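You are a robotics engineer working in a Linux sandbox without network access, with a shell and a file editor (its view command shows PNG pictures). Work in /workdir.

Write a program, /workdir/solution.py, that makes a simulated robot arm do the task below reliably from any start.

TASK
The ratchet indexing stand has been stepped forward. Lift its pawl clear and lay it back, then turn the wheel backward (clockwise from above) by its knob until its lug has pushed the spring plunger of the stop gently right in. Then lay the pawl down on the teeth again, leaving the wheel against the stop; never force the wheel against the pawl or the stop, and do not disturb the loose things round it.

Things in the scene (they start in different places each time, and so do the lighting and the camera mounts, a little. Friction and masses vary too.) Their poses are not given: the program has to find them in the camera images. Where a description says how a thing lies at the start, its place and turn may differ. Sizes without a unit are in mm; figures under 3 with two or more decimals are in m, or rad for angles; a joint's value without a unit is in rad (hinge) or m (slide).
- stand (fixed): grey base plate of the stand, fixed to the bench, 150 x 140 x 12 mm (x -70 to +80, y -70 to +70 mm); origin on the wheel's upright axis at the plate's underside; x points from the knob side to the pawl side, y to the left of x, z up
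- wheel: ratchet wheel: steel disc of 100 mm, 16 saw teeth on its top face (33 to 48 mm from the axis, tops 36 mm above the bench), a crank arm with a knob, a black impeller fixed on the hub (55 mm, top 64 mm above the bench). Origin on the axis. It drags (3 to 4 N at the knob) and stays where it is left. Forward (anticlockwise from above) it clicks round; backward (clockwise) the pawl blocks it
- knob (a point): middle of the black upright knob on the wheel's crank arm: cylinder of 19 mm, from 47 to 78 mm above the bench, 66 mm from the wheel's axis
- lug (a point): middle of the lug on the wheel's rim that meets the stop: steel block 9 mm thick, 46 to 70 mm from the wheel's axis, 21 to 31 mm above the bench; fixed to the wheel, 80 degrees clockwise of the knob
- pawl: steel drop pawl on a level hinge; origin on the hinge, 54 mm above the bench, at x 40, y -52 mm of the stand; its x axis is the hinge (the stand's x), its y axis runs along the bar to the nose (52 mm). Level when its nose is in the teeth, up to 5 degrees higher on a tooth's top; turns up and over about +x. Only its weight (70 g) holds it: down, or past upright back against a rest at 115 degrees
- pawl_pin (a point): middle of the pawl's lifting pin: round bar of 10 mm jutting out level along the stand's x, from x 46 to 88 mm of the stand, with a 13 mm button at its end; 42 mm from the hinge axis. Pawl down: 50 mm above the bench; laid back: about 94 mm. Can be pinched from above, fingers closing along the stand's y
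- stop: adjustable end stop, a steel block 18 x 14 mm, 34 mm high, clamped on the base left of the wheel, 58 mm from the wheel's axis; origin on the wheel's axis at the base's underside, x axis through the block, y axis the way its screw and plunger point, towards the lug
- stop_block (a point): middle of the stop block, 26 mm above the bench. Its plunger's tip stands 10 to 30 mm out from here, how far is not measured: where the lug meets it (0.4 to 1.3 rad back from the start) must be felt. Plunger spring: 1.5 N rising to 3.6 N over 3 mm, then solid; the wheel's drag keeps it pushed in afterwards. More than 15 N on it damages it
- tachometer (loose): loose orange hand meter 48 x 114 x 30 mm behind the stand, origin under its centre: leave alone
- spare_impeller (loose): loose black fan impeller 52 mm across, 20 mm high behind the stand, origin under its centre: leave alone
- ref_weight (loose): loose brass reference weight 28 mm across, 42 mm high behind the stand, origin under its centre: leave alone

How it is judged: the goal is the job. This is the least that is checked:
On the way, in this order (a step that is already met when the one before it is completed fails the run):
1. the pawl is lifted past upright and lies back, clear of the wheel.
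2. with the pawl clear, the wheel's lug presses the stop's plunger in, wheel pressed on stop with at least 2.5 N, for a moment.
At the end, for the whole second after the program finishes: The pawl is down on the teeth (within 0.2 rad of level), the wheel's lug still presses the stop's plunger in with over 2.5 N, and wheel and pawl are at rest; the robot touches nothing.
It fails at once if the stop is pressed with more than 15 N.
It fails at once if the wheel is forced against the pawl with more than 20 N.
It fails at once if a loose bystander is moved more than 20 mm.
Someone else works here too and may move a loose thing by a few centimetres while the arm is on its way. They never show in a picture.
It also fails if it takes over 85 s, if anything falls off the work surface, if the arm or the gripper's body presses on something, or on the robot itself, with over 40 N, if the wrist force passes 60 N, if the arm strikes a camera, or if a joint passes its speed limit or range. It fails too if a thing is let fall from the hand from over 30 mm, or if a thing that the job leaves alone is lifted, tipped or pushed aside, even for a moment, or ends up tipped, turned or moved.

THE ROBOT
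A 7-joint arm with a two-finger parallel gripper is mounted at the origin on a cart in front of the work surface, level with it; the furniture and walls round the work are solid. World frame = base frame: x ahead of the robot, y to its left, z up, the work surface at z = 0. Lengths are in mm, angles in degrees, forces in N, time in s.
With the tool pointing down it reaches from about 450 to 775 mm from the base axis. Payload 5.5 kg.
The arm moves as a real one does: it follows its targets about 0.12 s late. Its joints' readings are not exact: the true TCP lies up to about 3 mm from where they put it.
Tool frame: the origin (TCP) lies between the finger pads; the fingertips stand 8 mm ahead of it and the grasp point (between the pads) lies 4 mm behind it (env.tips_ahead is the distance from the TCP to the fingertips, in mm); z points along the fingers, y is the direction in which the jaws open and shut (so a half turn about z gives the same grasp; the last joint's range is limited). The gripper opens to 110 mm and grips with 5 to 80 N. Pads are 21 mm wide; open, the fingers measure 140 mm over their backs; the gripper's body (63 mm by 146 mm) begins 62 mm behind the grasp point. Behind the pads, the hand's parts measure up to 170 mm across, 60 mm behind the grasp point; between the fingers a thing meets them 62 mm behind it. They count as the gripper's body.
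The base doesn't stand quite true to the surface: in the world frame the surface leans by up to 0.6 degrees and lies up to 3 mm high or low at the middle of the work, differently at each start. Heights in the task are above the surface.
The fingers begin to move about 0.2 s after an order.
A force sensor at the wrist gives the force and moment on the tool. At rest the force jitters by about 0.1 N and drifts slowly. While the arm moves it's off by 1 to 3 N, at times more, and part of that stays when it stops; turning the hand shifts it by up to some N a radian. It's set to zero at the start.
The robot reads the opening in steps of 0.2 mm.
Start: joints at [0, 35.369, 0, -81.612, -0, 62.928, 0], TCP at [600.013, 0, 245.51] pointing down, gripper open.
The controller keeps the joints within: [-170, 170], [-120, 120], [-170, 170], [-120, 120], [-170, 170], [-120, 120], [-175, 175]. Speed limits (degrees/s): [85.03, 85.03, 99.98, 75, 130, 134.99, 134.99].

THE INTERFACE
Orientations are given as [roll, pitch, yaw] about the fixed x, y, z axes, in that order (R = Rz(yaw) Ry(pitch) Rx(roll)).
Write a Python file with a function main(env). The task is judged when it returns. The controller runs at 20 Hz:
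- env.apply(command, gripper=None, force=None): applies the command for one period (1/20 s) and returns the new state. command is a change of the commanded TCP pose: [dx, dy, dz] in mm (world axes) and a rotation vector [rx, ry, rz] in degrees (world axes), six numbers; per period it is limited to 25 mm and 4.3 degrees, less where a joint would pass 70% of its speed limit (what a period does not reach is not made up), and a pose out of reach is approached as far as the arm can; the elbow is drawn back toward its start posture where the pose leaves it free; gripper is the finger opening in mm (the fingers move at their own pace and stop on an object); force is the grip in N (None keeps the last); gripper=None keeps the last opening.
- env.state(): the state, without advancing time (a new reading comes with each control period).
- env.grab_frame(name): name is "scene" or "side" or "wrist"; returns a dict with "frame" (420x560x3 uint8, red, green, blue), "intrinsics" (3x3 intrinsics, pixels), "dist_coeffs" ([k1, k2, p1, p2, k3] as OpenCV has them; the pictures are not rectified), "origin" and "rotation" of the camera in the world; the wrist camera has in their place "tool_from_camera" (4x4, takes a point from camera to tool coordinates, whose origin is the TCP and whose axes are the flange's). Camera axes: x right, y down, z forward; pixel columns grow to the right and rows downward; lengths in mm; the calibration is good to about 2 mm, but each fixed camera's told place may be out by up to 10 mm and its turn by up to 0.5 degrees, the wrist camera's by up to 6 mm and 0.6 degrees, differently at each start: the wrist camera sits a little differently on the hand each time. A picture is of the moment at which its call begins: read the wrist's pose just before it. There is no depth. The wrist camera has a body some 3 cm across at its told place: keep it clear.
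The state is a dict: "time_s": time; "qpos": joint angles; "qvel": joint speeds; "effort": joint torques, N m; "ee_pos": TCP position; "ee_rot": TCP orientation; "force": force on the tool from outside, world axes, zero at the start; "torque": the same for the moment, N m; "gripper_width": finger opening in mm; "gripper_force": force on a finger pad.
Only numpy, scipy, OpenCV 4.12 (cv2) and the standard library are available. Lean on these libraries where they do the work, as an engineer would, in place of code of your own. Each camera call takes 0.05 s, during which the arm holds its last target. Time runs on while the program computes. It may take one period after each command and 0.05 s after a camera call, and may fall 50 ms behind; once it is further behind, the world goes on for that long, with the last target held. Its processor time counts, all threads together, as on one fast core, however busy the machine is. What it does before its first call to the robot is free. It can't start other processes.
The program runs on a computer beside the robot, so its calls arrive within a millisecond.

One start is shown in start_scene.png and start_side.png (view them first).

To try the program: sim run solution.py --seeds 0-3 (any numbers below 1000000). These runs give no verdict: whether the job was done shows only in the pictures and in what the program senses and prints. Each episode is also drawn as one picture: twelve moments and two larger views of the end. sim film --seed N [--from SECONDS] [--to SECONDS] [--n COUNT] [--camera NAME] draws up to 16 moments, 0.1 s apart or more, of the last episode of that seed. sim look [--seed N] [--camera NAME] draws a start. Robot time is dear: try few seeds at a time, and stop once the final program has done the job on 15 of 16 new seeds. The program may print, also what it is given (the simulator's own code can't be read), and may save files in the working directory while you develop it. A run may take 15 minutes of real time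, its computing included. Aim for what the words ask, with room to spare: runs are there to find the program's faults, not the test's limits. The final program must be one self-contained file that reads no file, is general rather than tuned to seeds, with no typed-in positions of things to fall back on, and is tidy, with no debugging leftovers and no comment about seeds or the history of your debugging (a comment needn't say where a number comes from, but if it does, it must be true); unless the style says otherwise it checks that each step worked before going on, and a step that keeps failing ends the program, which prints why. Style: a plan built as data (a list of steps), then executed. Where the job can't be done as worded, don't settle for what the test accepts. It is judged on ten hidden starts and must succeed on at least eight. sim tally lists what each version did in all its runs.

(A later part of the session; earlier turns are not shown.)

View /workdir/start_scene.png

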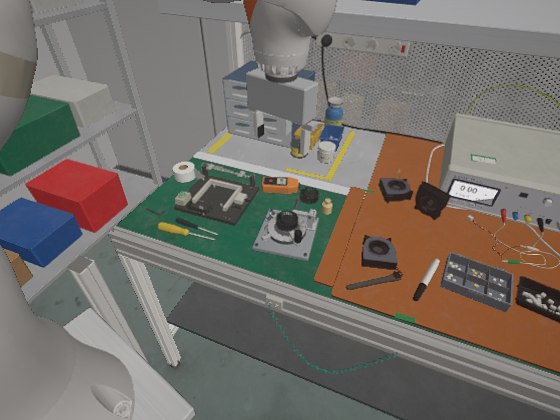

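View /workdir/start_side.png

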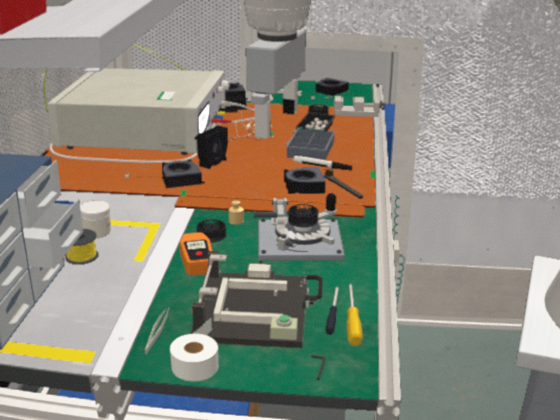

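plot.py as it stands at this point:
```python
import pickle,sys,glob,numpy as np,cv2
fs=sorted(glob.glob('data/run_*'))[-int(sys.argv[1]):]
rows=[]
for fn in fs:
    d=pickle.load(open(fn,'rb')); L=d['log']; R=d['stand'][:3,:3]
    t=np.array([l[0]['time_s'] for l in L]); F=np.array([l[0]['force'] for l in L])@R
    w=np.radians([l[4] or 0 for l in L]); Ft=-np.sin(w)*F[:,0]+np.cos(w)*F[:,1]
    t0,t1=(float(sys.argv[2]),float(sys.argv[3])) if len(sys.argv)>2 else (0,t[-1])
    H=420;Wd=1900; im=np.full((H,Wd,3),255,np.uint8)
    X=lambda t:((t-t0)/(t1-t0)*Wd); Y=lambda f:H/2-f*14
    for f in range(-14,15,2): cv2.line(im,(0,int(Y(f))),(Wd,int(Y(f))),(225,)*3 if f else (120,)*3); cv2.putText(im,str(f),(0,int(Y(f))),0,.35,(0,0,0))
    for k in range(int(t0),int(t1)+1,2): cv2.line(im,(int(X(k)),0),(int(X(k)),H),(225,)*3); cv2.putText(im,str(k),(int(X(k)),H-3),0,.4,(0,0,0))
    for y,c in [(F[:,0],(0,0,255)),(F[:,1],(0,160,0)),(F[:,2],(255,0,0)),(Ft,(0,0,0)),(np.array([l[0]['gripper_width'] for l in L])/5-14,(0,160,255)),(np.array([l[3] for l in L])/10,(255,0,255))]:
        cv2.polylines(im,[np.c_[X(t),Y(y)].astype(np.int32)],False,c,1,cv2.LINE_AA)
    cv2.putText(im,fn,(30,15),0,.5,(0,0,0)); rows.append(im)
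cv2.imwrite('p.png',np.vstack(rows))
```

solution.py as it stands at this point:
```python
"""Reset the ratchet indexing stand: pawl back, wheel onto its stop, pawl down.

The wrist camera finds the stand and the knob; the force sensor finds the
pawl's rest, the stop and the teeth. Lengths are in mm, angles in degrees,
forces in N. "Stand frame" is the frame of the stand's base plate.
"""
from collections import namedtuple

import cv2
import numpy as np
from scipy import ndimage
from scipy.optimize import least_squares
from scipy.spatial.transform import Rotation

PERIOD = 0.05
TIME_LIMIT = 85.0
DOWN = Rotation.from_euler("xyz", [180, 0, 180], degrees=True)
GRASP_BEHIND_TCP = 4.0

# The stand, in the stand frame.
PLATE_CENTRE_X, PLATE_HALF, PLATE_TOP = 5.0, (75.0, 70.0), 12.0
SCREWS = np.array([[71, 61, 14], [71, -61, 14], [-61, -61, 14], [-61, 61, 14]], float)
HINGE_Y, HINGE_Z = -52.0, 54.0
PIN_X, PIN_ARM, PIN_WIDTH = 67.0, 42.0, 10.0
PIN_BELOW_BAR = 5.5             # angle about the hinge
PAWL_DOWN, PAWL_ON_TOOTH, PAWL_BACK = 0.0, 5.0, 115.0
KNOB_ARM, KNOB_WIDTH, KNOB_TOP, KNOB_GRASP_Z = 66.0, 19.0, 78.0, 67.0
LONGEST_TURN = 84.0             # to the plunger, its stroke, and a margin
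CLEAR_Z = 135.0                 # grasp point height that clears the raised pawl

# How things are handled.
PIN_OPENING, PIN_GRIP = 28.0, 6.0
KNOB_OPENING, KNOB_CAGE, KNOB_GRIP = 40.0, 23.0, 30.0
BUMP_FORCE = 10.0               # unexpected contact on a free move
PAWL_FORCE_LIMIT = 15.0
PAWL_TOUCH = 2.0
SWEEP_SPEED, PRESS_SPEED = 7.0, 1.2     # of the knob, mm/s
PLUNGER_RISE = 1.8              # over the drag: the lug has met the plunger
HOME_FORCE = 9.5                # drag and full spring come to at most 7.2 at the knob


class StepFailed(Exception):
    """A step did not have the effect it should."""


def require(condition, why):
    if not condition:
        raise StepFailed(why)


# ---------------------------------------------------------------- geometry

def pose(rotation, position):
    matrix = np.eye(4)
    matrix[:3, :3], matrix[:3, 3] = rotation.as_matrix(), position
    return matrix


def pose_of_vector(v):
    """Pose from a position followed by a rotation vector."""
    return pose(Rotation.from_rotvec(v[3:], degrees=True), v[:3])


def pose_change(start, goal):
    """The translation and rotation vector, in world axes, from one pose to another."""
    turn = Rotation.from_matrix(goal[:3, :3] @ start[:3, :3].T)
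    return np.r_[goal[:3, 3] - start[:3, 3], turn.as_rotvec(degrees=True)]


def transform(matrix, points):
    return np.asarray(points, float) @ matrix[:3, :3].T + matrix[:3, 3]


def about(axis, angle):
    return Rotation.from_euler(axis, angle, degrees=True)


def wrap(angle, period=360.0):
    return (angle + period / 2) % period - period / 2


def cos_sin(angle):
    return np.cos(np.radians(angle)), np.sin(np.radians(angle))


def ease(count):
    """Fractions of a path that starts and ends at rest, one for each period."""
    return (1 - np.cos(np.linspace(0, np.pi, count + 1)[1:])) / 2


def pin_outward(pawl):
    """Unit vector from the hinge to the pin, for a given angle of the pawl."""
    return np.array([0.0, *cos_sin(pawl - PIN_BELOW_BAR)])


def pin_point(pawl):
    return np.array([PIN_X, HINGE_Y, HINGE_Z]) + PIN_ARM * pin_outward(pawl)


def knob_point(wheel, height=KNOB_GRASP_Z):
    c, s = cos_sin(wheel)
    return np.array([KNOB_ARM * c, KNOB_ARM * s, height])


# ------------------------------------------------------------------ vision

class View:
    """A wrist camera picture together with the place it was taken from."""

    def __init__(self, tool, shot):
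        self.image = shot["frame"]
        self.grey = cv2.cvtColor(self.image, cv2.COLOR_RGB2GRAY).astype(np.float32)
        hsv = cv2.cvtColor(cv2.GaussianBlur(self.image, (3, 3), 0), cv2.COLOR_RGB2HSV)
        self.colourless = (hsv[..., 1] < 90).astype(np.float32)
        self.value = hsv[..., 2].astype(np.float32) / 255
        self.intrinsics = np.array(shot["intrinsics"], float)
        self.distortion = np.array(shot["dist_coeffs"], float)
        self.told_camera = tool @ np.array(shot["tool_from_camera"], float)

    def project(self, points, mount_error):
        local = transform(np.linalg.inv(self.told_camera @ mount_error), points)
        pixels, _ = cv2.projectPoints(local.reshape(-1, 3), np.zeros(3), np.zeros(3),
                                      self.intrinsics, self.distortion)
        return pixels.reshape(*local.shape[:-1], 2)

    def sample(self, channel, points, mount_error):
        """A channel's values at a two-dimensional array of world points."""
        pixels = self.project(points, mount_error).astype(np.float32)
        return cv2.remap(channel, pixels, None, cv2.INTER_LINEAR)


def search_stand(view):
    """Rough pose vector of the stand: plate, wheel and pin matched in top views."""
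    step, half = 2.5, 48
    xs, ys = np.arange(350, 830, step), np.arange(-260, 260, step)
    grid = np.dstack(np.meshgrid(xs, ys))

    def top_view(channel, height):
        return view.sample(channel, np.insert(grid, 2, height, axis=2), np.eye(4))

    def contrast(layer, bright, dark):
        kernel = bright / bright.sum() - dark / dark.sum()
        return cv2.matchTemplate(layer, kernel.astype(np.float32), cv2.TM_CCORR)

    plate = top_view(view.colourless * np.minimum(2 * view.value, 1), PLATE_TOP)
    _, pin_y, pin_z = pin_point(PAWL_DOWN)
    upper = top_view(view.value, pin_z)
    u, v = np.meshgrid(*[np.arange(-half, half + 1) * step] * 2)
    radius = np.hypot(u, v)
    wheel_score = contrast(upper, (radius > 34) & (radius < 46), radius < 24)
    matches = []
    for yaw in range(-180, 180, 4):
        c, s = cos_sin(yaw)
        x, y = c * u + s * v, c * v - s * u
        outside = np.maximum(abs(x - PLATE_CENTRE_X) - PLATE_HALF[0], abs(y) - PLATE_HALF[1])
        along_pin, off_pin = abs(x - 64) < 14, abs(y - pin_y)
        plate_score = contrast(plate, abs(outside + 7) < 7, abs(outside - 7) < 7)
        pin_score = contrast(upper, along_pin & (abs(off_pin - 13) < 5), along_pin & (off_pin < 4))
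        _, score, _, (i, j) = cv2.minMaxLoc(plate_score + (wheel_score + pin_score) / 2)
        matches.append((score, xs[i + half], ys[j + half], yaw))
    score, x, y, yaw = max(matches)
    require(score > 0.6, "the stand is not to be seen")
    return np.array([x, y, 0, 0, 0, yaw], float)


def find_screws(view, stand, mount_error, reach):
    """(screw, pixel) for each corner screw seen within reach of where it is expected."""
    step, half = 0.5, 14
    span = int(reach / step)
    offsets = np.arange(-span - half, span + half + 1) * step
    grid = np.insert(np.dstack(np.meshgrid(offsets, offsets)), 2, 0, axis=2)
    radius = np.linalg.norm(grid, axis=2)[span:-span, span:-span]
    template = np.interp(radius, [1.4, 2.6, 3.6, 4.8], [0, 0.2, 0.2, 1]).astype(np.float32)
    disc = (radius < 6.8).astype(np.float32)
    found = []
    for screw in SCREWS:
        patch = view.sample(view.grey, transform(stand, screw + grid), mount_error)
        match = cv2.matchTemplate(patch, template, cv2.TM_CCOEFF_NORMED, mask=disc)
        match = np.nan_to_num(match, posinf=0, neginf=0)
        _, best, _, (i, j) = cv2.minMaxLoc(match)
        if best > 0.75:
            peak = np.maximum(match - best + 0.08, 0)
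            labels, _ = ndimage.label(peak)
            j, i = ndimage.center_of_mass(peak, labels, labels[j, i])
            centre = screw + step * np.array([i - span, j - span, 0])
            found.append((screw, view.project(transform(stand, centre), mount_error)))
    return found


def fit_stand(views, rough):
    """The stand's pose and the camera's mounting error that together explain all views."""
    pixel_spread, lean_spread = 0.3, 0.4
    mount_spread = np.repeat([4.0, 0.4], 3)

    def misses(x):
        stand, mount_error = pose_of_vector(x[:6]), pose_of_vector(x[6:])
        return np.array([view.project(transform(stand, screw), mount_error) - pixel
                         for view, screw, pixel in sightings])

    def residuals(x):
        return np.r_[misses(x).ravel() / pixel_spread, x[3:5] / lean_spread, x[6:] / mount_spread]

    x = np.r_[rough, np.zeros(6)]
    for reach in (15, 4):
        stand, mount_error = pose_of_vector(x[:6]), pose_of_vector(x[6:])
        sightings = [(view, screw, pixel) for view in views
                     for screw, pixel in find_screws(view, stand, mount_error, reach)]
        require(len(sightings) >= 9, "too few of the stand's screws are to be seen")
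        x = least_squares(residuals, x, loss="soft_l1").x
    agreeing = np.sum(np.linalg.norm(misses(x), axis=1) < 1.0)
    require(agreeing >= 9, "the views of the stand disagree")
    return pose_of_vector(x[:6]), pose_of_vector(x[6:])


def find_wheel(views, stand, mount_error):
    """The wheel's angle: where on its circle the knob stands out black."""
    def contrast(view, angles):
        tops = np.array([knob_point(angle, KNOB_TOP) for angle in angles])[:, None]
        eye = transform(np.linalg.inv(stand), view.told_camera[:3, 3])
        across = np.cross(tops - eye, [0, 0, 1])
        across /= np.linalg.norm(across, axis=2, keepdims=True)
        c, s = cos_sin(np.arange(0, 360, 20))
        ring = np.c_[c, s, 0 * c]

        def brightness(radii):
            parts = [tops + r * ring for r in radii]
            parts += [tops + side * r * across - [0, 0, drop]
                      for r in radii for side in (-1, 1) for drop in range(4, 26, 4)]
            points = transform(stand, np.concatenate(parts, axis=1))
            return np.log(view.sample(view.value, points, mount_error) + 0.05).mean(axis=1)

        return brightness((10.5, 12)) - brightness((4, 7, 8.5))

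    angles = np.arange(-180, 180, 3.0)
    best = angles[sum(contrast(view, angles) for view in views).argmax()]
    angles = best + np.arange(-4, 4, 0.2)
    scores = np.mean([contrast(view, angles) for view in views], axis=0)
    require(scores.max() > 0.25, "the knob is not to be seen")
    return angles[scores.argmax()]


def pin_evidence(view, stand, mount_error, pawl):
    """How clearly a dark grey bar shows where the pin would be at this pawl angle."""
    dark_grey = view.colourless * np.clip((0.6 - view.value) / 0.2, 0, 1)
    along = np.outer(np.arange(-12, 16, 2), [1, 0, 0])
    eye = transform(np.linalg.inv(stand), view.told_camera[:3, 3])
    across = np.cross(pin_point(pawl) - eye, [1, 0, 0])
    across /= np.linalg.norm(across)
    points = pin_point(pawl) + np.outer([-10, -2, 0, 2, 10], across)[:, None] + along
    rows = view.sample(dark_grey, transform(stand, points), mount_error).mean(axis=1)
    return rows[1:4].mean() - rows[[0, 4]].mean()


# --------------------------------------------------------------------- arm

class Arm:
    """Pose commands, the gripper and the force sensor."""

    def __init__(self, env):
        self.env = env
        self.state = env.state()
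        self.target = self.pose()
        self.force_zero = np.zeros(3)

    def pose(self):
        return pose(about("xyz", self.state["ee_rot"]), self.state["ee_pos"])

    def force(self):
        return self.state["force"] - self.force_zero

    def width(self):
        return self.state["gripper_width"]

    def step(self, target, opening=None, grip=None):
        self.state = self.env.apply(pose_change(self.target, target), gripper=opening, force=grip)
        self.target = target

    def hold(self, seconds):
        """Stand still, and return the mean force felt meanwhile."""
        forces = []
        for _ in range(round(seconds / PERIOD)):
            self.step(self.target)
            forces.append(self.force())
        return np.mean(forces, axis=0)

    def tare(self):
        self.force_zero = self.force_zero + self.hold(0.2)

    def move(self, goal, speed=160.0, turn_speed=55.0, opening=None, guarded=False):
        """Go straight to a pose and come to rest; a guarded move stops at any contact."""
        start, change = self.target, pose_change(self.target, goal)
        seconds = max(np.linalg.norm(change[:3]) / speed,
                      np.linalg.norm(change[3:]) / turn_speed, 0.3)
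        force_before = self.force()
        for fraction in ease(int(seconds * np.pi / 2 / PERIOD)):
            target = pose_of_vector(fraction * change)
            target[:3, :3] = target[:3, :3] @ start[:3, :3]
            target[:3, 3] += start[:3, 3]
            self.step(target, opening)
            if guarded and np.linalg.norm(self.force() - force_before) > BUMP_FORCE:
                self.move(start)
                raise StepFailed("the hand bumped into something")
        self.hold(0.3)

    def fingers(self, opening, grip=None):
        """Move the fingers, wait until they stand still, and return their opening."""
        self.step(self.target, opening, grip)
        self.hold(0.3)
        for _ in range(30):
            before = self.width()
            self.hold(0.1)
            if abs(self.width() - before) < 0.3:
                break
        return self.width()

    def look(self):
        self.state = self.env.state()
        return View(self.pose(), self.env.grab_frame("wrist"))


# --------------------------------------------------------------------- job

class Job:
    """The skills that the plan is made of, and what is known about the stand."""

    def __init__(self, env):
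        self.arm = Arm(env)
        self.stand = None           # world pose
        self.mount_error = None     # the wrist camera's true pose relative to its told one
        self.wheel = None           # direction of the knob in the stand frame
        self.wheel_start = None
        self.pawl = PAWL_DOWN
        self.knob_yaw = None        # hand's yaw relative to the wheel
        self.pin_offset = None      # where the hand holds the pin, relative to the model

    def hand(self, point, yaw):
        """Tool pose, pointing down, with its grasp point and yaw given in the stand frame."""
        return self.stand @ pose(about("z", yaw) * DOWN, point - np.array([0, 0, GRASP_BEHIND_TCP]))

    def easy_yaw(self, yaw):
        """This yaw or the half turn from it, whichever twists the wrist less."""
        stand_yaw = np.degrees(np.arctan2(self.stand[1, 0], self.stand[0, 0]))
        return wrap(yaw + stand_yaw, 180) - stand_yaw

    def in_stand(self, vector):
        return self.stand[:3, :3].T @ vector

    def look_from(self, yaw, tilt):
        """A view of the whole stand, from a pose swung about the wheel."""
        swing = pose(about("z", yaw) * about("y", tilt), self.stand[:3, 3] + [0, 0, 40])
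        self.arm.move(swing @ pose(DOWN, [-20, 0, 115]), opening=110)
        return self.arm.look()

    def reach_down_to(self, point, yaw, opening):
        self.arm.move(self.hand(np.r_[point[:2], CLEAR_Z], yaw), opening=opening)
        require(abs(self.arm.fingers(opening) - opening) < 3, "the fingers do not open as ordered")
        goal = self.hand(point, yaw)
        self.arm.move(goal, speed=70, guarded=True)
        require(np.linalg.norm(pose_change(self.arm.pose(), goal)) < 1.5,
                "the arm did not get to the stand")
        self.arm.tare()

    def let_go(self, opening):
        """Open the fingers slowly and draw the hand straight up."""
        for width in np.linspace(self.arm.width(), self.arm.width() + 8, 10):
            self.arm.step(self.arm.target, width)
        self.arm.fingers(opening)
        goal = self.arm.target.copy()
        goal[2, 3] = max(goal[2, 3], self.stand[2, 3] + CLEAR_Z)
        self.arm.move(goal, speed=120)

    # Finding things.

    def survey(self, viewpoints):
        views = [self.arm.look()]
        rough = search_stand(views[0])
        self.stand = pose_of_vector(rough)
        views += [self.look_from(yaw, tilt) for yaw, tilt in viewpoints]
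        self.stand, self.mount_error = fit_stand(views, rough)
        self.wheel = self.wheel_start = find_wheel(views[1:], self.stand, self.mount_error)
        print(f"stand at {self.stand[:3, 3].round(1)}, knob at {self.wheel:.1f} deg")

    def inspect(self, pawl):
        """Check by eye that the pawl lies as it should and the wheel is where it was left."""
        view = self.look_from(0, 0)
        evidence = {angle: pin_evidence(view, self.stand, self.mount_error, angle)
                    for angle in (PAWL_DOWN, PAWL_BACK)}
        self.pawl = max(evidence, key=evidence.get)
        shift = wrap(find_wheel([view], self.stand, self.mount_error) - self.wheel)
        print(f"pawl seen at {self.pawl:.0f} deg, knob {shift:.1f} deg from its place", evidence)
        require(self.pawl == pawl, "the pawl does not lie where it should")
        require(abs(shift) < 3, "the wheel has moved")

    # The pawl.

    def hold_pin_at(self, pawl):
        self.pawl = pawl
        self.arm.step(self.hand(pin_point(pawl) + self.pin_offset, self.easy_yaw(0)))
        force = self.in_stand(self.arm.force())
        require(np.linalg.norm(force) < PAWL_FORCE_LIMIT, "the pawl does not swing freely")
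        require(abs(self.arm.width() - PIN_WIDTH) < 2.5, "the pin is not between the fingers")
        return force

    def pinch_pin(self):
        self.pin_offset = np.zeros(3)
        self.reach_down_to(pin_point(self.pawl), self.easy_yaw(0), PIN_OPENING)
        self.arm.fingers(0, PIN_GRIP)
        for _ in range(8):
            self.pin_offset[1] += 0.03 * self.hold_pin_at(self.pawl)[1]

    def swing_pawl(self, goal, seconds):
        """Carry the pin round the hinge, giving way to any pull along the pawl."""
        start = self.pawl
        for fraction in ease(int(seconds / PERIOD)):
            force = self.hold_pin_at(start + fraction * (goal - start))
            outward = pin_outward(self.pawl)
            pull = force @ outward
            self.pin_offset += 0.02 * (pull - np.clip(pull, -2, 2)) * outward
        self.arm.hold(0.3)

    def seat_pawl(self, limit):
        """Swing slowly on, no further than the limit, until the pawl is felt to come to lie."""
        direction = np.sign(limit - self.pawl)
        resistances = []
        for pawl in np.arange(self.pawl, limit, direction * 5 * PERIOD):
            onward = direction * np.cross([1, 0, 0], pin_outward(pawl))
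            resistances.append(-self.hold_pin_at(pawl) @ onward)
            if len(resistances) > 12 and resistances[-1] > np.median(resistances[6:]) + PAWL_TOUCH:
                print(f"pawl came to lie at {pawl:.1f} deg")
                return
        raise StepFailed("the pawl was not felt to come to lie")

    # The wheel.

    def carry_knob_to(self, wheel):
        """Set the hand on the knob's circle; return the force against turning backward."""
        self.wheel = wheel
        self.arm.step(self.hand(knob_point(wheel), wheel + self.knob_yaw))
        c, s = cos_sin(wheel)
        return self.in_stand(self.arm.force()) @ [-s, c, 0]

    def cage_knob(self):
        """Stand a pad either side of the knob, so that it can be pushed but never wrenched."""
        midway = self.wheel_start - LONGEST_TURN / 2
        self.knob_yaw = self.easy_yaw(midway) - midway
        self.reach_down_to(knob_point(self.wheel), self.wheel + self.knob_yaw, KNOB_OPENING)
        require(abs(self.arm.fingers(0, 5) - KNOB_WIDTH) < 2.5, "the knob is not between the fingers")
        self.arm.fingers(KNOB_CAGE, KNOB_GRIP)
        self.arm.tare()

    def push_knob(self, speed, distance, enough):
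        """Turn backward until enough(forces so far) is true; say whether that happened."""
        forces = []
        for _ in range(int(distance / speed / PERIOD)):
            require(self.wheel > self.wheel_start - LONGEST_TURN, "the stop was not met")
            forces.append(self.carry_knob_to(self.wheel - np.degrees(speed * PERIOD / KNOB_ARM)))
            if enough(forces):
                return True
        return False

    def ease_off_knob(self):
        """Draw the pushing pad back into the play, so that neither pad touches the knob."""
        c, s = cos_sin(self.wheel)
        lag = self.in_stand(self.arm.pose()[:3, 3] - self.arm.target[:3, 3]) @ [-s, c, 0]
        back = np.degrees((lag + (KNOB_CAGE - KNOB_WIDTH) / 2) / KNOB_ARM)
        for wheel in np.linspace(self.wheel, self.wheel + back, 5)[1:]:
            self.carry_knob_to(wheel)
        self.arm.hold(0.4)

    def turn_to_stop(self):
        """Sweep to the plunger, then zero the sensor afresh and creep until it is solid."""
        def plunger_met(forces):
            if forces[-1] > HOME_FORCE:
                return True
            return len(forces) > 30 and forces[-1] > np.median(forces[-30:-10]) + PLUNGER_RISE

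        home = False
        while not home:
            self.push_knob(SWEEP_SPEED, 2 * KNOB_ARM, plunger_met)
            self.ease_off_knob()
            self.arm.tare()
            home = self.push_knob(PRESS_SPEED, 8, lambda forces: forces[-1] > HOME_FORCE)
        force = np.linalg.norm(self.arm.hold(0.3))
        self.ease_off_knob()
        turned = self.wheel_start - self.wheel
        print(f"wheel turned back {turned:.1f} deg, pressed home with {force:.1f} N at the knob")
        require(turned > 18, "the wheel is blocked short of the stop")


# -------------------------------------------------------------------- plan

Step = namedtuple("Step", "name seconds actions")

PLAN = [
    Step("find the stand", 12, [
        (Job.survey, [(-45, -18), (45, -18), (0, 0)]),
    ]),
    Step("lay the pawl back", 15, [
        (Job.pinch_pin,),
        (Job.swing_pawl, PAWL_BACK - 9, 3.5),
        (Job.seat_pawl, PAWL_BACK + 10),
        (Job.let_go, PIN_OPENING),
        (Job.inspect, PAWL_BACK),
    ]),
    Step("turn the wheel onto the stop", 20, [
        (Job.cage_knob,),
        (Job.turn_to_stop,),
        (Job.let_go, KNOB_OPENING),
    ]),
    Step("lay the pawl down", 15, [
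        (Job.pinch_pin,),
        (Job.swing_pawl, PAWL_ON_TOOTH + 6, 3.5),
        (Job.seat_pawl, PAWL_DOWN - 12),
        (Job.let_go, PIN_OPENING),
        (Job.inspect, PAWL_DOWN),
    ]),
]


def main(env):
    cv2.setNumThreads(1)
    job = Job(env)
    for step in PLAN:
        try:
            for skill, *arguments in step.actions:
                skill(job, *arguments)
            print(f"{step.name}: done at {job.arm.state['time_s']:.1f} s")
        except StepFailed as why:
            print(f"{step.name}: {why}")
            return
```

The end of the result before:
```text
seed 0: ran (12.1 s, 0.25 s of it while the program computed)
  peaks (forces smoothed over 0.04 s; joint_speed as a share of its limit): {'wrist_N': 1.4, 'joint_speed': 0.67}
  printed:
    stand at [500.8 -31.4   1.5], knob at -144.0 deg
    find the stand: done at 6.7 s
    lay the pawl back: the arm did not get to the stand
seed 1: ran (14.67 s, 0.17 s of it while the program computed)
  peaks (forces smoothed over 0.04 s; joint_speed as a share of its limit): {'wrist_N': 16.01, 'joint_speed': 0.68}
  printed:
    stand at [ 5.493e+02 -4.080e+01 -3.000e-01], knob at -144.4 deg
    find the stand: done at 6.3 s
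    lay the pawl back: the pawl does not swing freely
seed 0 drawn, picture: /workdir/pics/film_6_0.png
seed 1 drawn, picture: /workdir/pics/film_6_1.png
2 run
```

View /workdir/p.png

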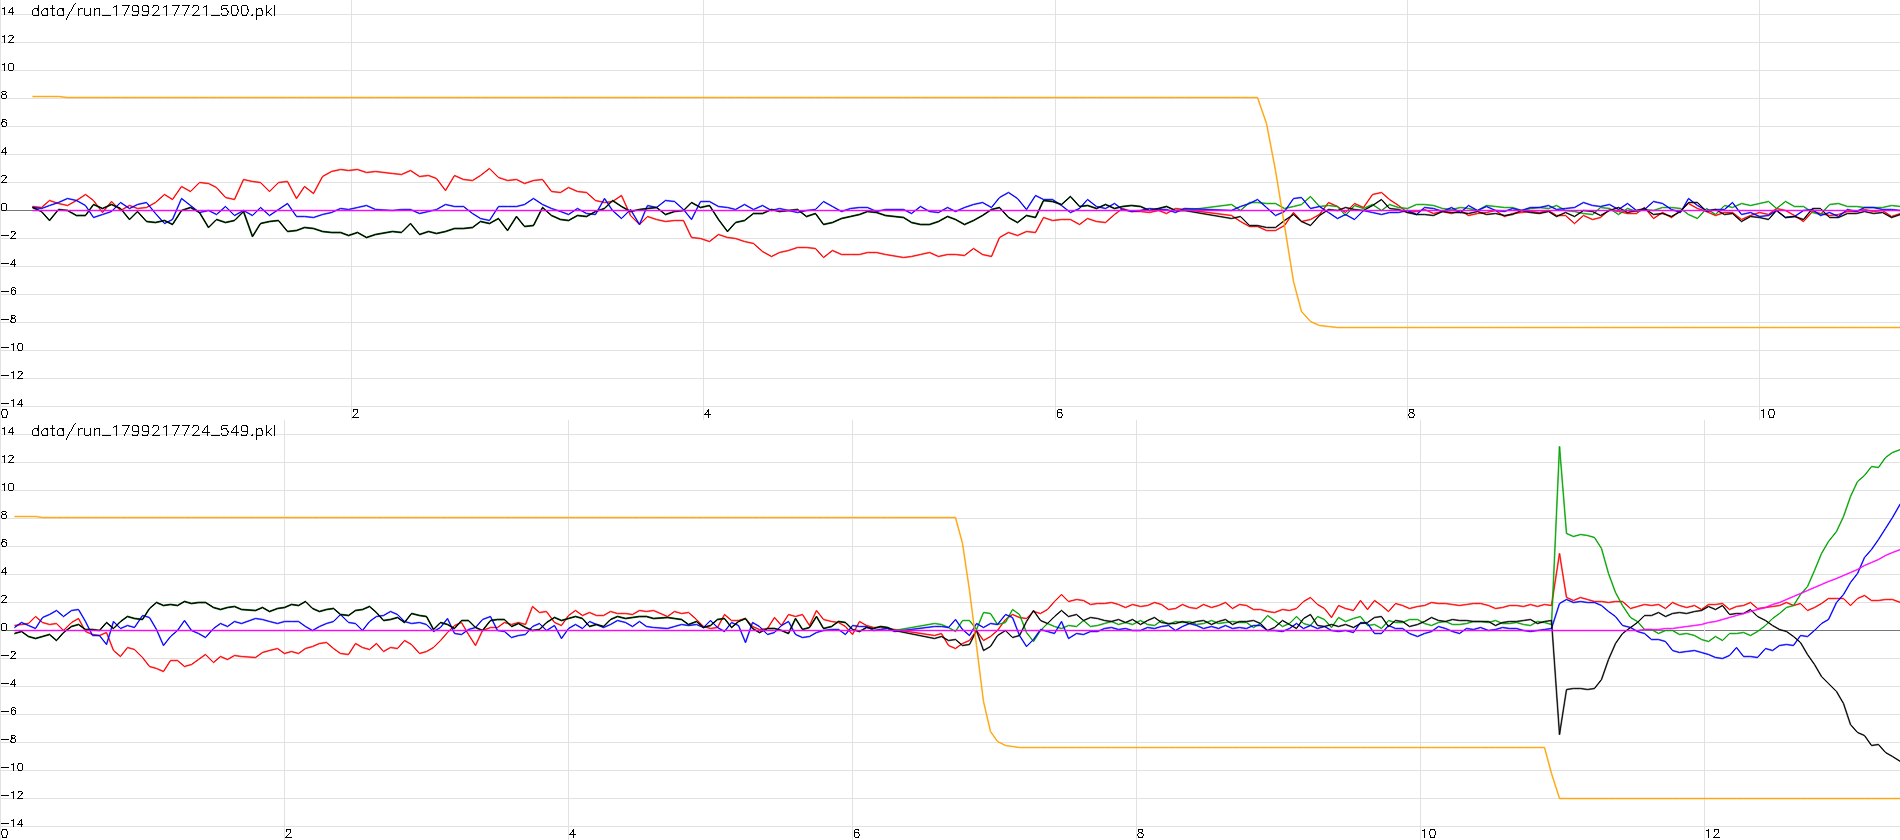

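```bash
cd /workdir; cat > an.py <<'E'
import pickle,sys,glob,numpy as np
from solution import *
np.set_printoptions(precision=2,suppress=True,linewidth=190)
fn=sorted(glob.glob('data/run_*'))[-int(sys.argv[1])]
d=pickle.load(open(fn,'rb')); L=d['log']; S=d['stand']; Si=np.linalg.inv(S)
print(pose_change(np.eye(4),S),pose_change(np.eye(4),d['mount']))
c=d['shots'][0][0]['ee_pos'].copy()
for k,(s,cm,g,p,w) in enumerate(L):
    c+=cm[:3]
    if float(sys.argv[2])<=s['time_s']<=float(sys.argv[3]) and k%int(sys.argv[4])==0:
        print('%.2f p%.1f w%.2f'%(s['time_s'],p,w or 0),transform(Si,s['ee_pos']),'err',S[:3,:3].T@(s['ee_pos']-c),'F',S[:3,:3].T@s['force'],'g %.1f %.1f'%(s['gripper_width'],s['gripper_force']), s['qpos'][3].round())
E
python3 an.py 2 0 12 8; python3 an.py 1 10.5 15 1
```

View /workdir/pics/film_6_1.png

```text
[500.77 -31.4    1.48   0.21  -0.05   2.26] [-4.13 -5.97  1.99 -0.01  0.65  0.  ]
0.18 p0.0 w0.00 [100.66  28.37 243.83] err [ 0.31 -0.03  0.21] F [0.24 0.21 0.18] g 110.6 0.0 -82.0
0.58 p0.0 w0.00 [ 86.4   29.74 233.54] err [ 9.12 -0.89  6.39] F [-0.21  0.07 -0.3 ] g 110.1 0.0 -87.0
0.98 p0.0 w0.00 [ 43.06  33.95 202.5 ] err [14.04 -1.35  9.78] F [ 0.75 -1.01 -0.66] g 110.1 0.0 -100.0
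1.38 p0.0 w0.00 [ -7.69  38.86 166.3 ] err [11.53 -1.1   8.02] F [ 2.16 -0.12 -0.02] g 110.1 0.0 -113.0
1.78 p0.0 w0.00 [-37.26  42.21 144.21] err [5.03 0.02 2.39] F [ 1.19 -1.31 -0.54] g 110.1 0.0 -120.0
2.23 p0.0 w0.00 [-37.4   42.92 142.35] err [5.2  0.77 0.75] F [ 2.62 -1.55 -0.06] g 110.1 0.0 -120.0
2.63 p0.0 w0.00 [-33.1   40.02 142.89] err [9.73 3.56 1.27] F [ 2.18 -1.29  0.26] g 110.1 0.0 -120.0
3.03 p0.0 w0.00 [-21.6   29.33 144.24] err [21.76  6.38  2.57] F [ 2.14 -1.12  0.84] g 110.1 0.0 -120.0
3.43 p0.0 w0.00 [-13.23  12.07 145.25] err [30.84  7.21  3.51] F [0.54 0.13 0.81] g 110.1 0.0 -120.0
3.83 p0.0 w0.00 [-13.98  -6.66 145.  ] err [30.81  6.84  3.19] F [-0.72 -0.12  0.63] g 110.1 0.0 -119.0
4.23 p0.0 w0.00 [-14.47 -22.43 145.31] err [30.89  5.35  3.44] F [-2.24 -0.77  0.42] g 110.1 0.0 -117.0
4.63 p0.0 w0.00 [-14.78 -31.43 145.45] err [30.85  3.14  3.56] F [-2.73 -0.25  0.05] g 110.1 0.0 -114.0
5.03 p0.0 w0.00 [-14.83 -32.73 145.48] err [30.81  2.14  3.59] F [-3.18 -0.37  0.06] g 110.1 0.0 -114.0
5.48 p0.0 w0.00 [-12.62 -28.44 146.64] err [28.97 -1.19  2.4 ] F [-3.28 -1.01  0.16] g 110.1 0.0 -113.0
5.88 p0.0 w0.00 [ -4.42 -13.   151.34] err [28.29 -2.49  1.95] F [-1.57 -0.56  1.  ] g 110.1 0.0 -109.0
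6.28 p0.0 w0.00 [  3.49   1.74 156.01] err [29.64 -0.11  2.83] F [-0.93  0.39  0.09] g 110.1 0.0 -104.0
6.68 p0.0 w0.00 [  5.26   5.12 157.12] err [30.81  2.13  3.58] F [ 0.12 -0.04 -0.15] g 110.1 0.0 -102.0
7.30 p0.0 w-144.00 [ 21.84   2.76 153.16] err [16.94  4.11  7.04] F [-1.1   0.12 -0.08] g 64.4 0.0 -99.0
7.70 p0.0 w-144.00 [ 79.91  -5.51 138.99] err [19.11  3.8   6.48] F [ 0.45  0.3  -0.7 ] g 28.1 0.0 -88.0
8.10 p0.0 w-144.00 [ 97.74  -8.06 134.58] err [30.74  2.14  3.58] F [0.01 0.43 0.15] g 28.1 0.0 -85.0
8.50 p0.0 w-144.00 [ 97.8   -8.07 134.59] err [30.8   2.13  3.59] F [-0.04  0.26 -0.04] g 28.1 0.0 -85.0
8.90 p0.0 w-144.00 [ 97.83  -8.07 132.23] err [30.83  2.13  6.35] F [-0.38 -0.05  0.1 ] g 28.1 0.0 -85.0
9.30 p0.0 w-144.00 [ 97.83  -8.07 115.58] err [30.83  2.13 10.02] F [-0.23 -0.14 -0.03] g 28.1 0.0 -85.0
9.70 p0.0 w-144.00 [97.82 -8.06 89.03] err [30.82  2.13 10.98] F [-0.08  0.11 -0.04] g 28.1 0.0 -85.0
10.10 p0.0 w-144.00 [97.8  -8.06 63.76] err [30.8   2.13  8.82] F [ 0.08  0.1  -0.01] g 28.1 0.0 -85.0
10.50 p0.0 w-144.00 [97.77 -8.07 50.43] err [30.77  2.13  4.45] F [-0.11  0.26  0.01] g 28.1 0.0 -85.0
[549.32 -40.79  -0.26  -0.02   0.21  35.6 ] [ 2.5  -4.23  0.54  0.12  0.33  0.03]
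10.53 p0.0 w-144.40 [ 67.   -10.2   45.98] err [-0. -0.  0.] F [1.54 0.67 0.03] g 28.1 0.0 -83.0
10.57 p0.0 w-144.40 [ 67.01 -10.2   45.98] err [ 0.01 -0.    0.01] F [1.63 0.49 0.16] g 28.1 0.0 -83.0
10.62 p0.0 w-144.40 [ 67.   -10.2   45.97] err [-0. -0. -0.] F [1.75 0.48 0.08] g 28.1 0.0 -83.0
10.68 p0.0 w-144.40 [ 67.   -10.2   45.98] err [ 0.   -0.01  0.01] F [1.75 0.52 0.1 ] g 28.1 0.0 -83.0
10.72 p0.0 w-144.40 [ 67.   -10.2   45.98] err [ 0.   -0.01  0.01] F [ 1.69  0.4  -0.07] g 28.1 0.0 -83.0
10.78 p0.0 w-144.40 [ 67.01 -10.19  45.98] err [ 0.01 -0.    0.01] F [ 1.79  0.34 -0.11] g 28.1 0.0 -83.0
10.82 p0.0 w-144.40 [ 67.   -10.19  45.98] err [0. 0. 0.] F [ 1.65  0.59 -0.04] g 28.1 0.0 -83.0
10.88 p0.0 w-144.40 [ 67.   -10.2   45.98] err [-0.   -0.01  0.  ] F [1.8  0.56 0.04] g 28.1 0.0 -83.0
10.93 p0.0 w-144.40 [ 67.   -10.2   45.98] err [ 0.   -0.    0.01] F [1.72 0.41 0.09] g 18.9 0.0 -83.0
10.97 p0.0 w-144.40 [67.05 -9.92 45.96] err [ 0.05  0.27 -0.02] F [ 5.48 13.12  1.9 ] g 9.9 6.2 -83.0
11.03 p0.0 w-144.40 [67.05 -9.69 45.92] err [ 0.05  0.51 -0.05] F [2.33 6.9  2.18] g 9.9 6.0 -83.0
11.07 p0.0 w-144.40 [67.05 -9.68 45.92] err [ 0.05  0.51 -0.05] F [2.13 6.7  1.96] g 9.9 6.0 -83.0
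11.12 p0.0 w-144.40 [67.06 -9.69 45.93] err [ 0.06  0.51 -0.04] F [2.29 6.79 2.02] g 9.9 6.0 -83.0
11.18 p0.0 w-144.40 [67.06 -9.69 45.93] err [ 0.06  0.5  -0.05] F [2.2  6.78 1.94] g 9.9 6.0 -83.0
11.22 p0.0 w-144.40 [67.05 -9.68 45.93] err [ 0.05  0.33 -0.04] F [2.04 6.61 1.93] g 9.9 6.0 -83.0
11.28 p0.0 w-144.40 [67.05 -9.66 45.93] err [ 0.05  0.16 -0.04] F [2.01 5.8  1.77] g 9.9 6.0 -83.0
11.32 p0.0 w-144.40 [67.04 -9.61 45.94] err [ 0.04  0.05 -0.03] F [1.98 4.03 1.35] g 9.9 6.0 -83.0
11.38 p0.0 w-144.40 [67.01 -9.57 45.95] err [ 0.01 -0.01 -0.03] F [2.07 2.67 0.94] g 9.9 6.0 -84.0
11.43 p0.0 w-144.40 [67.01 -9.54 45.95] err [ 0.01 -0.04 -0.02] F [2.01 1.72 0.33] g 9.9 6.0 -84.0
11.47 p0.0 w-144.40 [67.   -9.51 45.97] err [ 0.   -0.05 -0.01] F [1.55 0.86 0.14] g 9.9 6.0 -84.0
11.53 p0.0 w-144.40 [66.99 -9.49 45.96] err [-0.01 -0.04 -0.01] F [ 1.69  0.58 -0.12] g 9.9 6.0 -84.0
11.57 p0.1 w-144.40 [66.98 -9.48 45.97] err [-0.02 -0.04 -0.05] F [ 1.8   0.04 -0.25] g 9.9 6.0 -84.0
11.62 p0.2 w-144.40 [66.98 -9.49 45.98] err [-0.02 -0.05 -0.15] F [ 1.77  0.02 -0.68] g 9.9 6.0 -84.0
11.68 p0.5 w-144.40 [66.97 -9.47 46.03] err [-0.03 -0.05 -0.29] F [ 1.83 -0.27 -0.69] g 9.9 6.0 -84.0
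11.72 p0.9 w-144.40 [66.96 -9.44 46.14] err [-0.04 -0.05 -0.45] F [ 1.56 -0.07 -0.8 ] g 9.9 6.0 -84.0
11.78 p1.3 w-144.40 [66.95 -9.44 46.32] err [-0.05 -0.07 -0.62] F [ 1.97 -0.06 -1.45] g 9.9 6.0 -84.0
11.82 p1.9 w-144.40 [66.96 -9.41 46.57] err [-0.04 -0.07 -0.8 ] F [ 1.74 -0.33 -1.57] g 9.9 6.0 -84.0
11.88 p2.6 w-144.40 [66.95 -9.39 46.91] err [-0.05 -0.08 -0.96] F [ 1.64 -0.28 -1.57] g 9.9 6.0 -84.0
11.93 p3.4 w-144.40 [66.94 -9.37 47.32] err [-0.06 -0.08 -1.12] F [ 1.71 -0.42 -1.48] g 9.9 6.0 -84.0
11.97 p4.3 w-144.40 [66.94 -9.34 47.81] err [-0.06 -0.08 -1.28] F [ 1.44 -0.65 -1.58] g 9.9 6.0 -84.0
12.03 p5.2 w-144.40 [66.94 -9.33 48.38] err [-0.06 -0.07 -1.44] F [ 1.8  -0.81 -1.76] g 9.9 6.0 -84.0
12.07 p6.3 w-144.40 [66.94 -9.32 49.01] err [-0.06 -0.06 -1.59] F [ 1.81 -0.46 -1.99] g 9.9 6.0 -84.0
12.12 p7.5 w-144.40 [66.94 -9.32 49.73] err [-0.06 -0.04 -1.74] F [ 1.91 -0.76 -2.07] g 9.9 6.0 -84.0
12.18 p8.8 w-144.40 [66.95 -9.32 50.51] err [-0.05  0.01 -1.88] F [ 1.48 -0.28 -1.85] g 9.9 6.0 -84.0
12.22 p10.1 w-144.40 [66.95 -9.33 51.36] err [-0.05  0.06 -2.03] F [ 1.7  -0.23 -1.28] g 9.9 6.0 -84.0
12.28 p11.6 w-144.40 [66.94 -9.37 52.27] err [-0.06  0.12 -2.17] F [ 1.75 -0.2  -1.91] g 9.9 6.0 -84.0
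12.32 p13.1 w-144.40 [66.94 -9.43 53.25] err [-0.06  0.19 -2.29] F [ 1.93 -0.43 -1.92] g 9.9 6.0 -84.0
12.38 p14.7 w-144.40 [66.95 -9.52 54.3 ] err [-0.05  0.28 -2.41] F [ 1.54 -0.1  -1.95] g 9.9 6.0 -84.0
12.43 p16.4 w-144.40 [66.95 -9.63 55.39] err [-0.05  0.38 -2.54] F [ 1.6   0.29 -1.33] g 9.9 6.0 -84.0
12.47 p18.1 w-144.40 [66.95 -9.78 56.53] err [-0.05  0.5  -2.65] F [ 1.68  0.83 -1.48] g 9.9 6.0 -84.0
12.53 p20.0 w-144.40 [66.96 -9.97 57.74] err [-0.04  0.62 -2.74] F [ 1.73  1.2  -1.12] g 9.9 6.0 -84.0
12.57 p21.8 w-144.40 [ 66.95 -10.22  59.  ] err [-0.05  0.74 -2.83] F [ 2.    1.59 -1.01] g 9.9 6.0 -84.0
12.62 p23.8 w-144.40 [ 66.93 -10.51  60.28] err [-0.07  0.87 -2.91] F [ 1.72  1.76 -1.14] g 9.9 6.0 -84.0
12.68 p25.8 w-144.40 [ 66.94 -10.83  61.6 ] err [-0.06  1.04 -2.98] F [ 1.91  2.5  -0.37] g 9.9 6.0 -84.0
12.72 p27.9 w-144.40 [ 66.96 -11.19  62.96] err [-0.04  1.24 -3.04] F [ 1.36  3.1  -0.49] g 9.9 6.0 -83.0
12.78 p30.0 w-144.40 [ 66.97 -11.6   64.34] err [-0.03  1.43 -3.08] F [ 1.63  4.23 -0.04] g 9.9 6.0 -83.0
12.82 p32.2 w-144.40 [ 66.99 -12.07  65.75] err [-0.01  1.63 -3.12] F [1.9  5.46 0.45] g 9.9 6.0 -83.0
12.88 p34.4 w-144.40 [ 67.   -12.6   67.17] err [ 0.    1.81 -3.15] F [2.22 6.32 0.78] g 9.9 6.0 -83.0
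12.93 p36.6 w-144.40 [ 67.03 -13.16  68.61] err [ 0.03  2.01 -3.16] F [2.27 7.07 1.96] g 9.9 6.0 -83.0
12.97 p38.9 w-144.40 [ 67.05 -13.8   70.07] err [ 0.05  2.19 -3.16] F [2.22 8.08 2.51] g 9.9 6.0 -83.0
13.03 p41.2 w-144.40 [ 67.07 -14.48  71.54] err [ 0.07  2.37 -3.15] F [1.76 9.55 3.38] g 9.9 6.0 -83.0
13.07 p43.5 w-144.40 [ 67.08 -15.23  72.99] err [ 0.08  2.53 -3.15] F [ 2.22 10.59  4.06] g 9.9 6.0 -83.0
13.12 p45.9 w-144.40 [ 67.1  -16.03  74.47] err [ 0.1   2.68 -3.11] F [ 2.45 11.03  5.15] g 9.9 6.0 -83.0
13.18 p48.2 w-144.40 [ 67.12 -16.89  75.94] err [ 0.12  2.83 -3.06] F [ 2.1  11.69  5.77] g 9.9 6.0 -83.0
13.22 p50.6 w-144.40 [ 67.14 -17.82  77.38] err [ 0.14  2.97 -3.  ] F [ 2.11 11.6   6.5 ] g 9.9 6.0 -83.0
13.28 p53.0 w-144.40 [ 67.16 -18.79  78.82] err [ 0.16  3.1  -2.92] F [ 2.14 12.32  7.23] g 9.9 6.0 -83.0
13.32 p55.4 w-144.40 [ 67.18 -19.83  80.23] err [ 0.18  3.23 -2.82] F [ 2.2  12.66  8.  ] g 9.9 6.0 -82.0
13.38 p57.8 w-144.40 [ 67.19 -20.93  81.61] err [ 0.19  3.33 -2.71] F [ 1.94 12.92  9.03] g 9.9 6.0 -82.0
```

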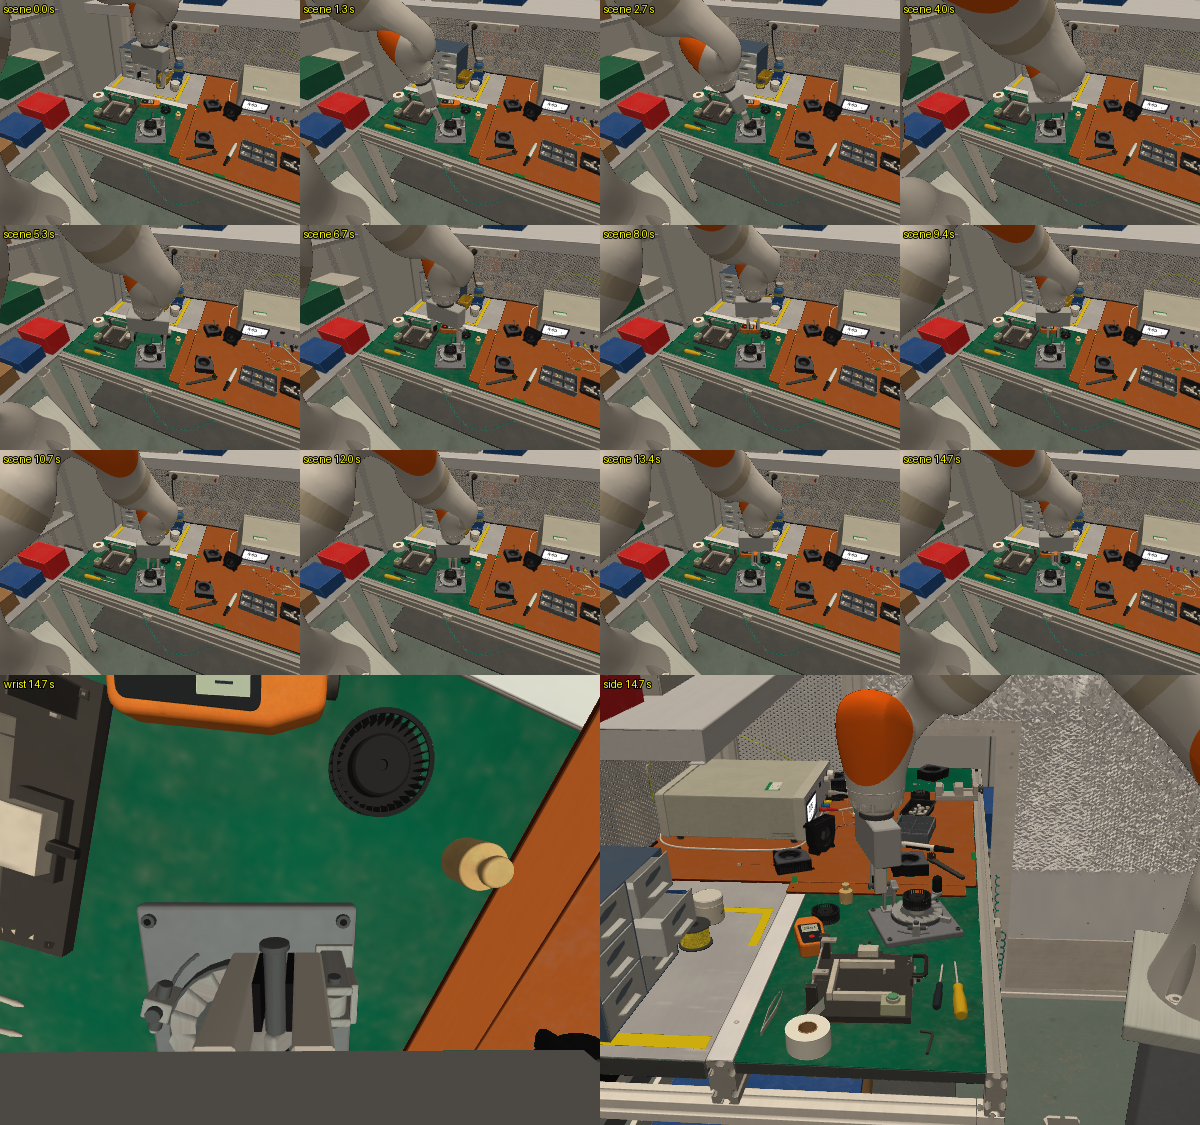

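```bash
cd /workdir; python3 - <<'E'
s=open('solution.py').read()
def rep(a,b):
    global s
    assert s.count(a)==1,a
    s=s.replace(a,b)
def between(a,b,new):
    global s
    i=s.index(a); j=s.index(b,i); s=s[:i]+new+s[j:]
rep("[(-45, -18), (45, -18), (0, 0)]","[(-45, 18), (45, 18), (0, 0)]")
rep("PIN_OPENING, PIN_GRIP = 28.0, 6.0","PIN_OPENING, PIN_GRIP = 26.0, 5.0\nPIN_DEPTH = 5.0                 # extra depth in the pads, as the pin rolls toward the tips")
rep("""                raise StepFailed("the hand bumped into something")
        self.hold(0.3)
""","""                raise StepFailed("the hand bumped into something")
        self.hold(0.4)
        self.target = self.pose()   # the controller drops whatever it could not reach
""")
between("    def fingers(","    def look(",'''    def fingers(self, opening, grip=None, speed=25.0):
        """Move the fingers gently, wait until they stand still, and return their opening."""
        count = int(abs(opening - self.width()) / speed / PERIOD)
        for width in np.linspace(self.width(), opening, count + 2)[1:]:
            self.step(self.target, width, grip)
        self.hold(0.4)
        return self.width()

''')
rep("""        require(abs(self.arm.fingers(opening) - opening) < 3, "the fingers do not open as ordered")
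""","""        require(abs(self.arm.width() - opening) < 3, "the fingers do not open as ordered")
""")
rep("""        for width in np.linspace(self.arm.width(), self.arm.width() + 8, 10):
            self.arm.step(self.arm.target, width)
        self.arm.fingers(opening)
""","""        self.arm.fingers(opening)
""")
between("    def pinch_pin(","    # The wheel.",'''    def pinch_pin(self):
        self.pin_offset[2] = -PIN_DEPTH
        self.reach_down_to(pin_point(self.pawl) + self.pin_offset, self.easy_yaw(0), PIN_OPENING)
        self.arm.fingers(PIN_WIDTH - 5, PIN_GRIP)
        for _ in range(10):
            self.hold_pin_at(self.pawl)

    def swing_pawl(self, goal, seconds):
        start = self.pawl
        for fraction in ease(int(seconds / PERIOD)):
            self.hold_pin_at(start + fraction * (goal - start))
        for _ in range(6):
            self.hold_pin_at(goal)

    def seat_pawl(self):
        """Lower slowly until the nose is felt to touch the teeth."""
        lifts = []
        for pawl in np.arange(self.pawl, PAWL_DOWN - 10, -3 * PERIOD):
            lifts.append(self.hold_pin_at(pawl)[2])
            if len(lifts) > 10 and lifts[-1] > np.median(lifts) + PAWL_TOUCH:
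                print(f"pawl touched the teeth at {pawl:.1f} deg", self.pin_offset)
                return
        raise StepFailed("the pawl was not felt to touch the teeth")

''')
between("    def hold_pin_at(","    def pinch_pin(",'''    def hold_pin_at(self, pawl):
        """Carry the pinched pin for one period, giving way to any pull along the pawl.

        The pin rolls up and down the pads as the pawl turns but cannot shift across them,
        so the hand gives way mostly in height. Returns the force in the stand frame.
        """
        self.pawl = pawl
        self.arm.step(self.hand(pin_point(pawl) + self.pin_offset, self.easy_yaw(0)))
        force, outward = self.in_stand(self.arm.force()), pin_outward(pawl)
        require(np.linalg.norm(force) < PAWL_FORCE_LIMIT, "the pawl does not swing freely")
        require(abs(self.arm.width() - PIN_WIDTH) < 2.5, "the pin is not between the fingers")
        give = outward * [0, 0.05, 1]
        self.pin_offset += PIN_GIVE * (force @ outward) * give / (give @ outward)
        return force

''')
rep("PAWL_FORCE_LIMIT = 15.0","PIN_GIVE = 0.025                # mm a period for each N of pull\nPAWL_FORCE_LIMIT = 15.0")
rep("self.pin_offset = None      #","self.pin_offset = np.zeros(3)  #")
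rep("""PAWL_BACK - 9, 3.5),
        (Job.seat_pawl, PAWL_BACK + 10),""","PAWL_BACK - 3, 6.0),")
rep("""PAWL_ON_TOOTH + 6, 3.5),
        (Job.seat_pawl, PAWL_DOWN - 12),""","""PAWL_ON_TOOTH + 6, 5.0),
        (Job.seat_pawl,),""")
rep("self.arm.fingers(0, 5)","self.arm.fingers(KNOB_WIDTH - 5, 5)")
open('solution.py','w').write(s)
E
sed -i 's/J\[0\].pawl,J\[0\].wheel))/J[0].pawl,J[0].wheel,J[0].pin_offset.copy()))/' wrap.txt
sed -i 's/(s,cm,g,p,w) in/(s,cm,g,p,w,o) in/; s/s\[.qpos.\]\[3\].round())/o[1:])/' an.py
sed -i 's|(np.array(\[l\[3\] for l in L\])/10,(255,0,255))|&,(np.array([l[5][2] for l in L]),(200,200,0))|' plot.py
cat solution.py wrap.txt > dev.py; sim run dev.py --seeds 0-1; python3 plot.py 2
```

View /workdir/p.png

```text
seed 0: ran (60.51 s, 0.26 s of it while the program computed)
  peaks (forces smoothed over 0.04 s; joint_speed as a share of its limit): {'wrist_N': 10.77, 'joint_speed': 0.4}
  printed:
    stand at [499.7 -31.6   2.4], knob at -143.8 deg
    find the stand: done at 6.7 s
    pawl seen at 115 deg, knob 0.2 deg from its place {0.0: np.float32(-0.009246796), 115.0: np.float32(1.0)}
    lay the pawl back: done at 22.3 s
    wheel turned back 36.5 deg, pressed home with 10.4 N at the knob
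    turn the wheel onto the stop: done at 42.3 s
    pawl touched the teeth at 3.6 deg [ 0.          0.00728658 -5.03055699]
    pawl seen at 0 deg, knob 0.5 deg from its place {0.0: np.float32(0.9650537), 115.0: np.float32(0.0)}
    lay the pawl down: done at 59.2 s
seed 1: ran (63.03 s, 0.33 s of it while the program computed)
  peaks (forces smoothed over 0.04 s; joint_speed as a share of its limit): {'wrist_N': 11.5, 'joint_speed': 0.42}
  printed:
    stand at [ 5.482e+02 -4.090e+01  2.000e-01], knob at -144.0 deg
    find the stand: done at 6.7 s
    pawl seen at 115 deg, knob 0.0 deg from its place {0.0: np.float32(0.003062129), 115.0: np.float32(0.83837396)}
    lay the pawl back: done at 22.5 s
    wheel turned back 42.3 deg, pressed home with 11.4 N at the knob
    turn the wheel onto the stop: done at 44.8 s
    pawl touched the teeth at 3.9 deg [ 0.         -0.06230221 -4.92801376]
    pawl seen at 0 deg, knob 0.3 deg from its place {0.0: np.float32(0.9092392), 115.0: np.float32(-0.13352783)}
    lay the pawl down: done at 61.7 s
seed 0 drawn, picture: /workdir/pics/film_8_0.png
seed 1 drawn, picture: /workdir/pics/film_8_1.png
2 run
```

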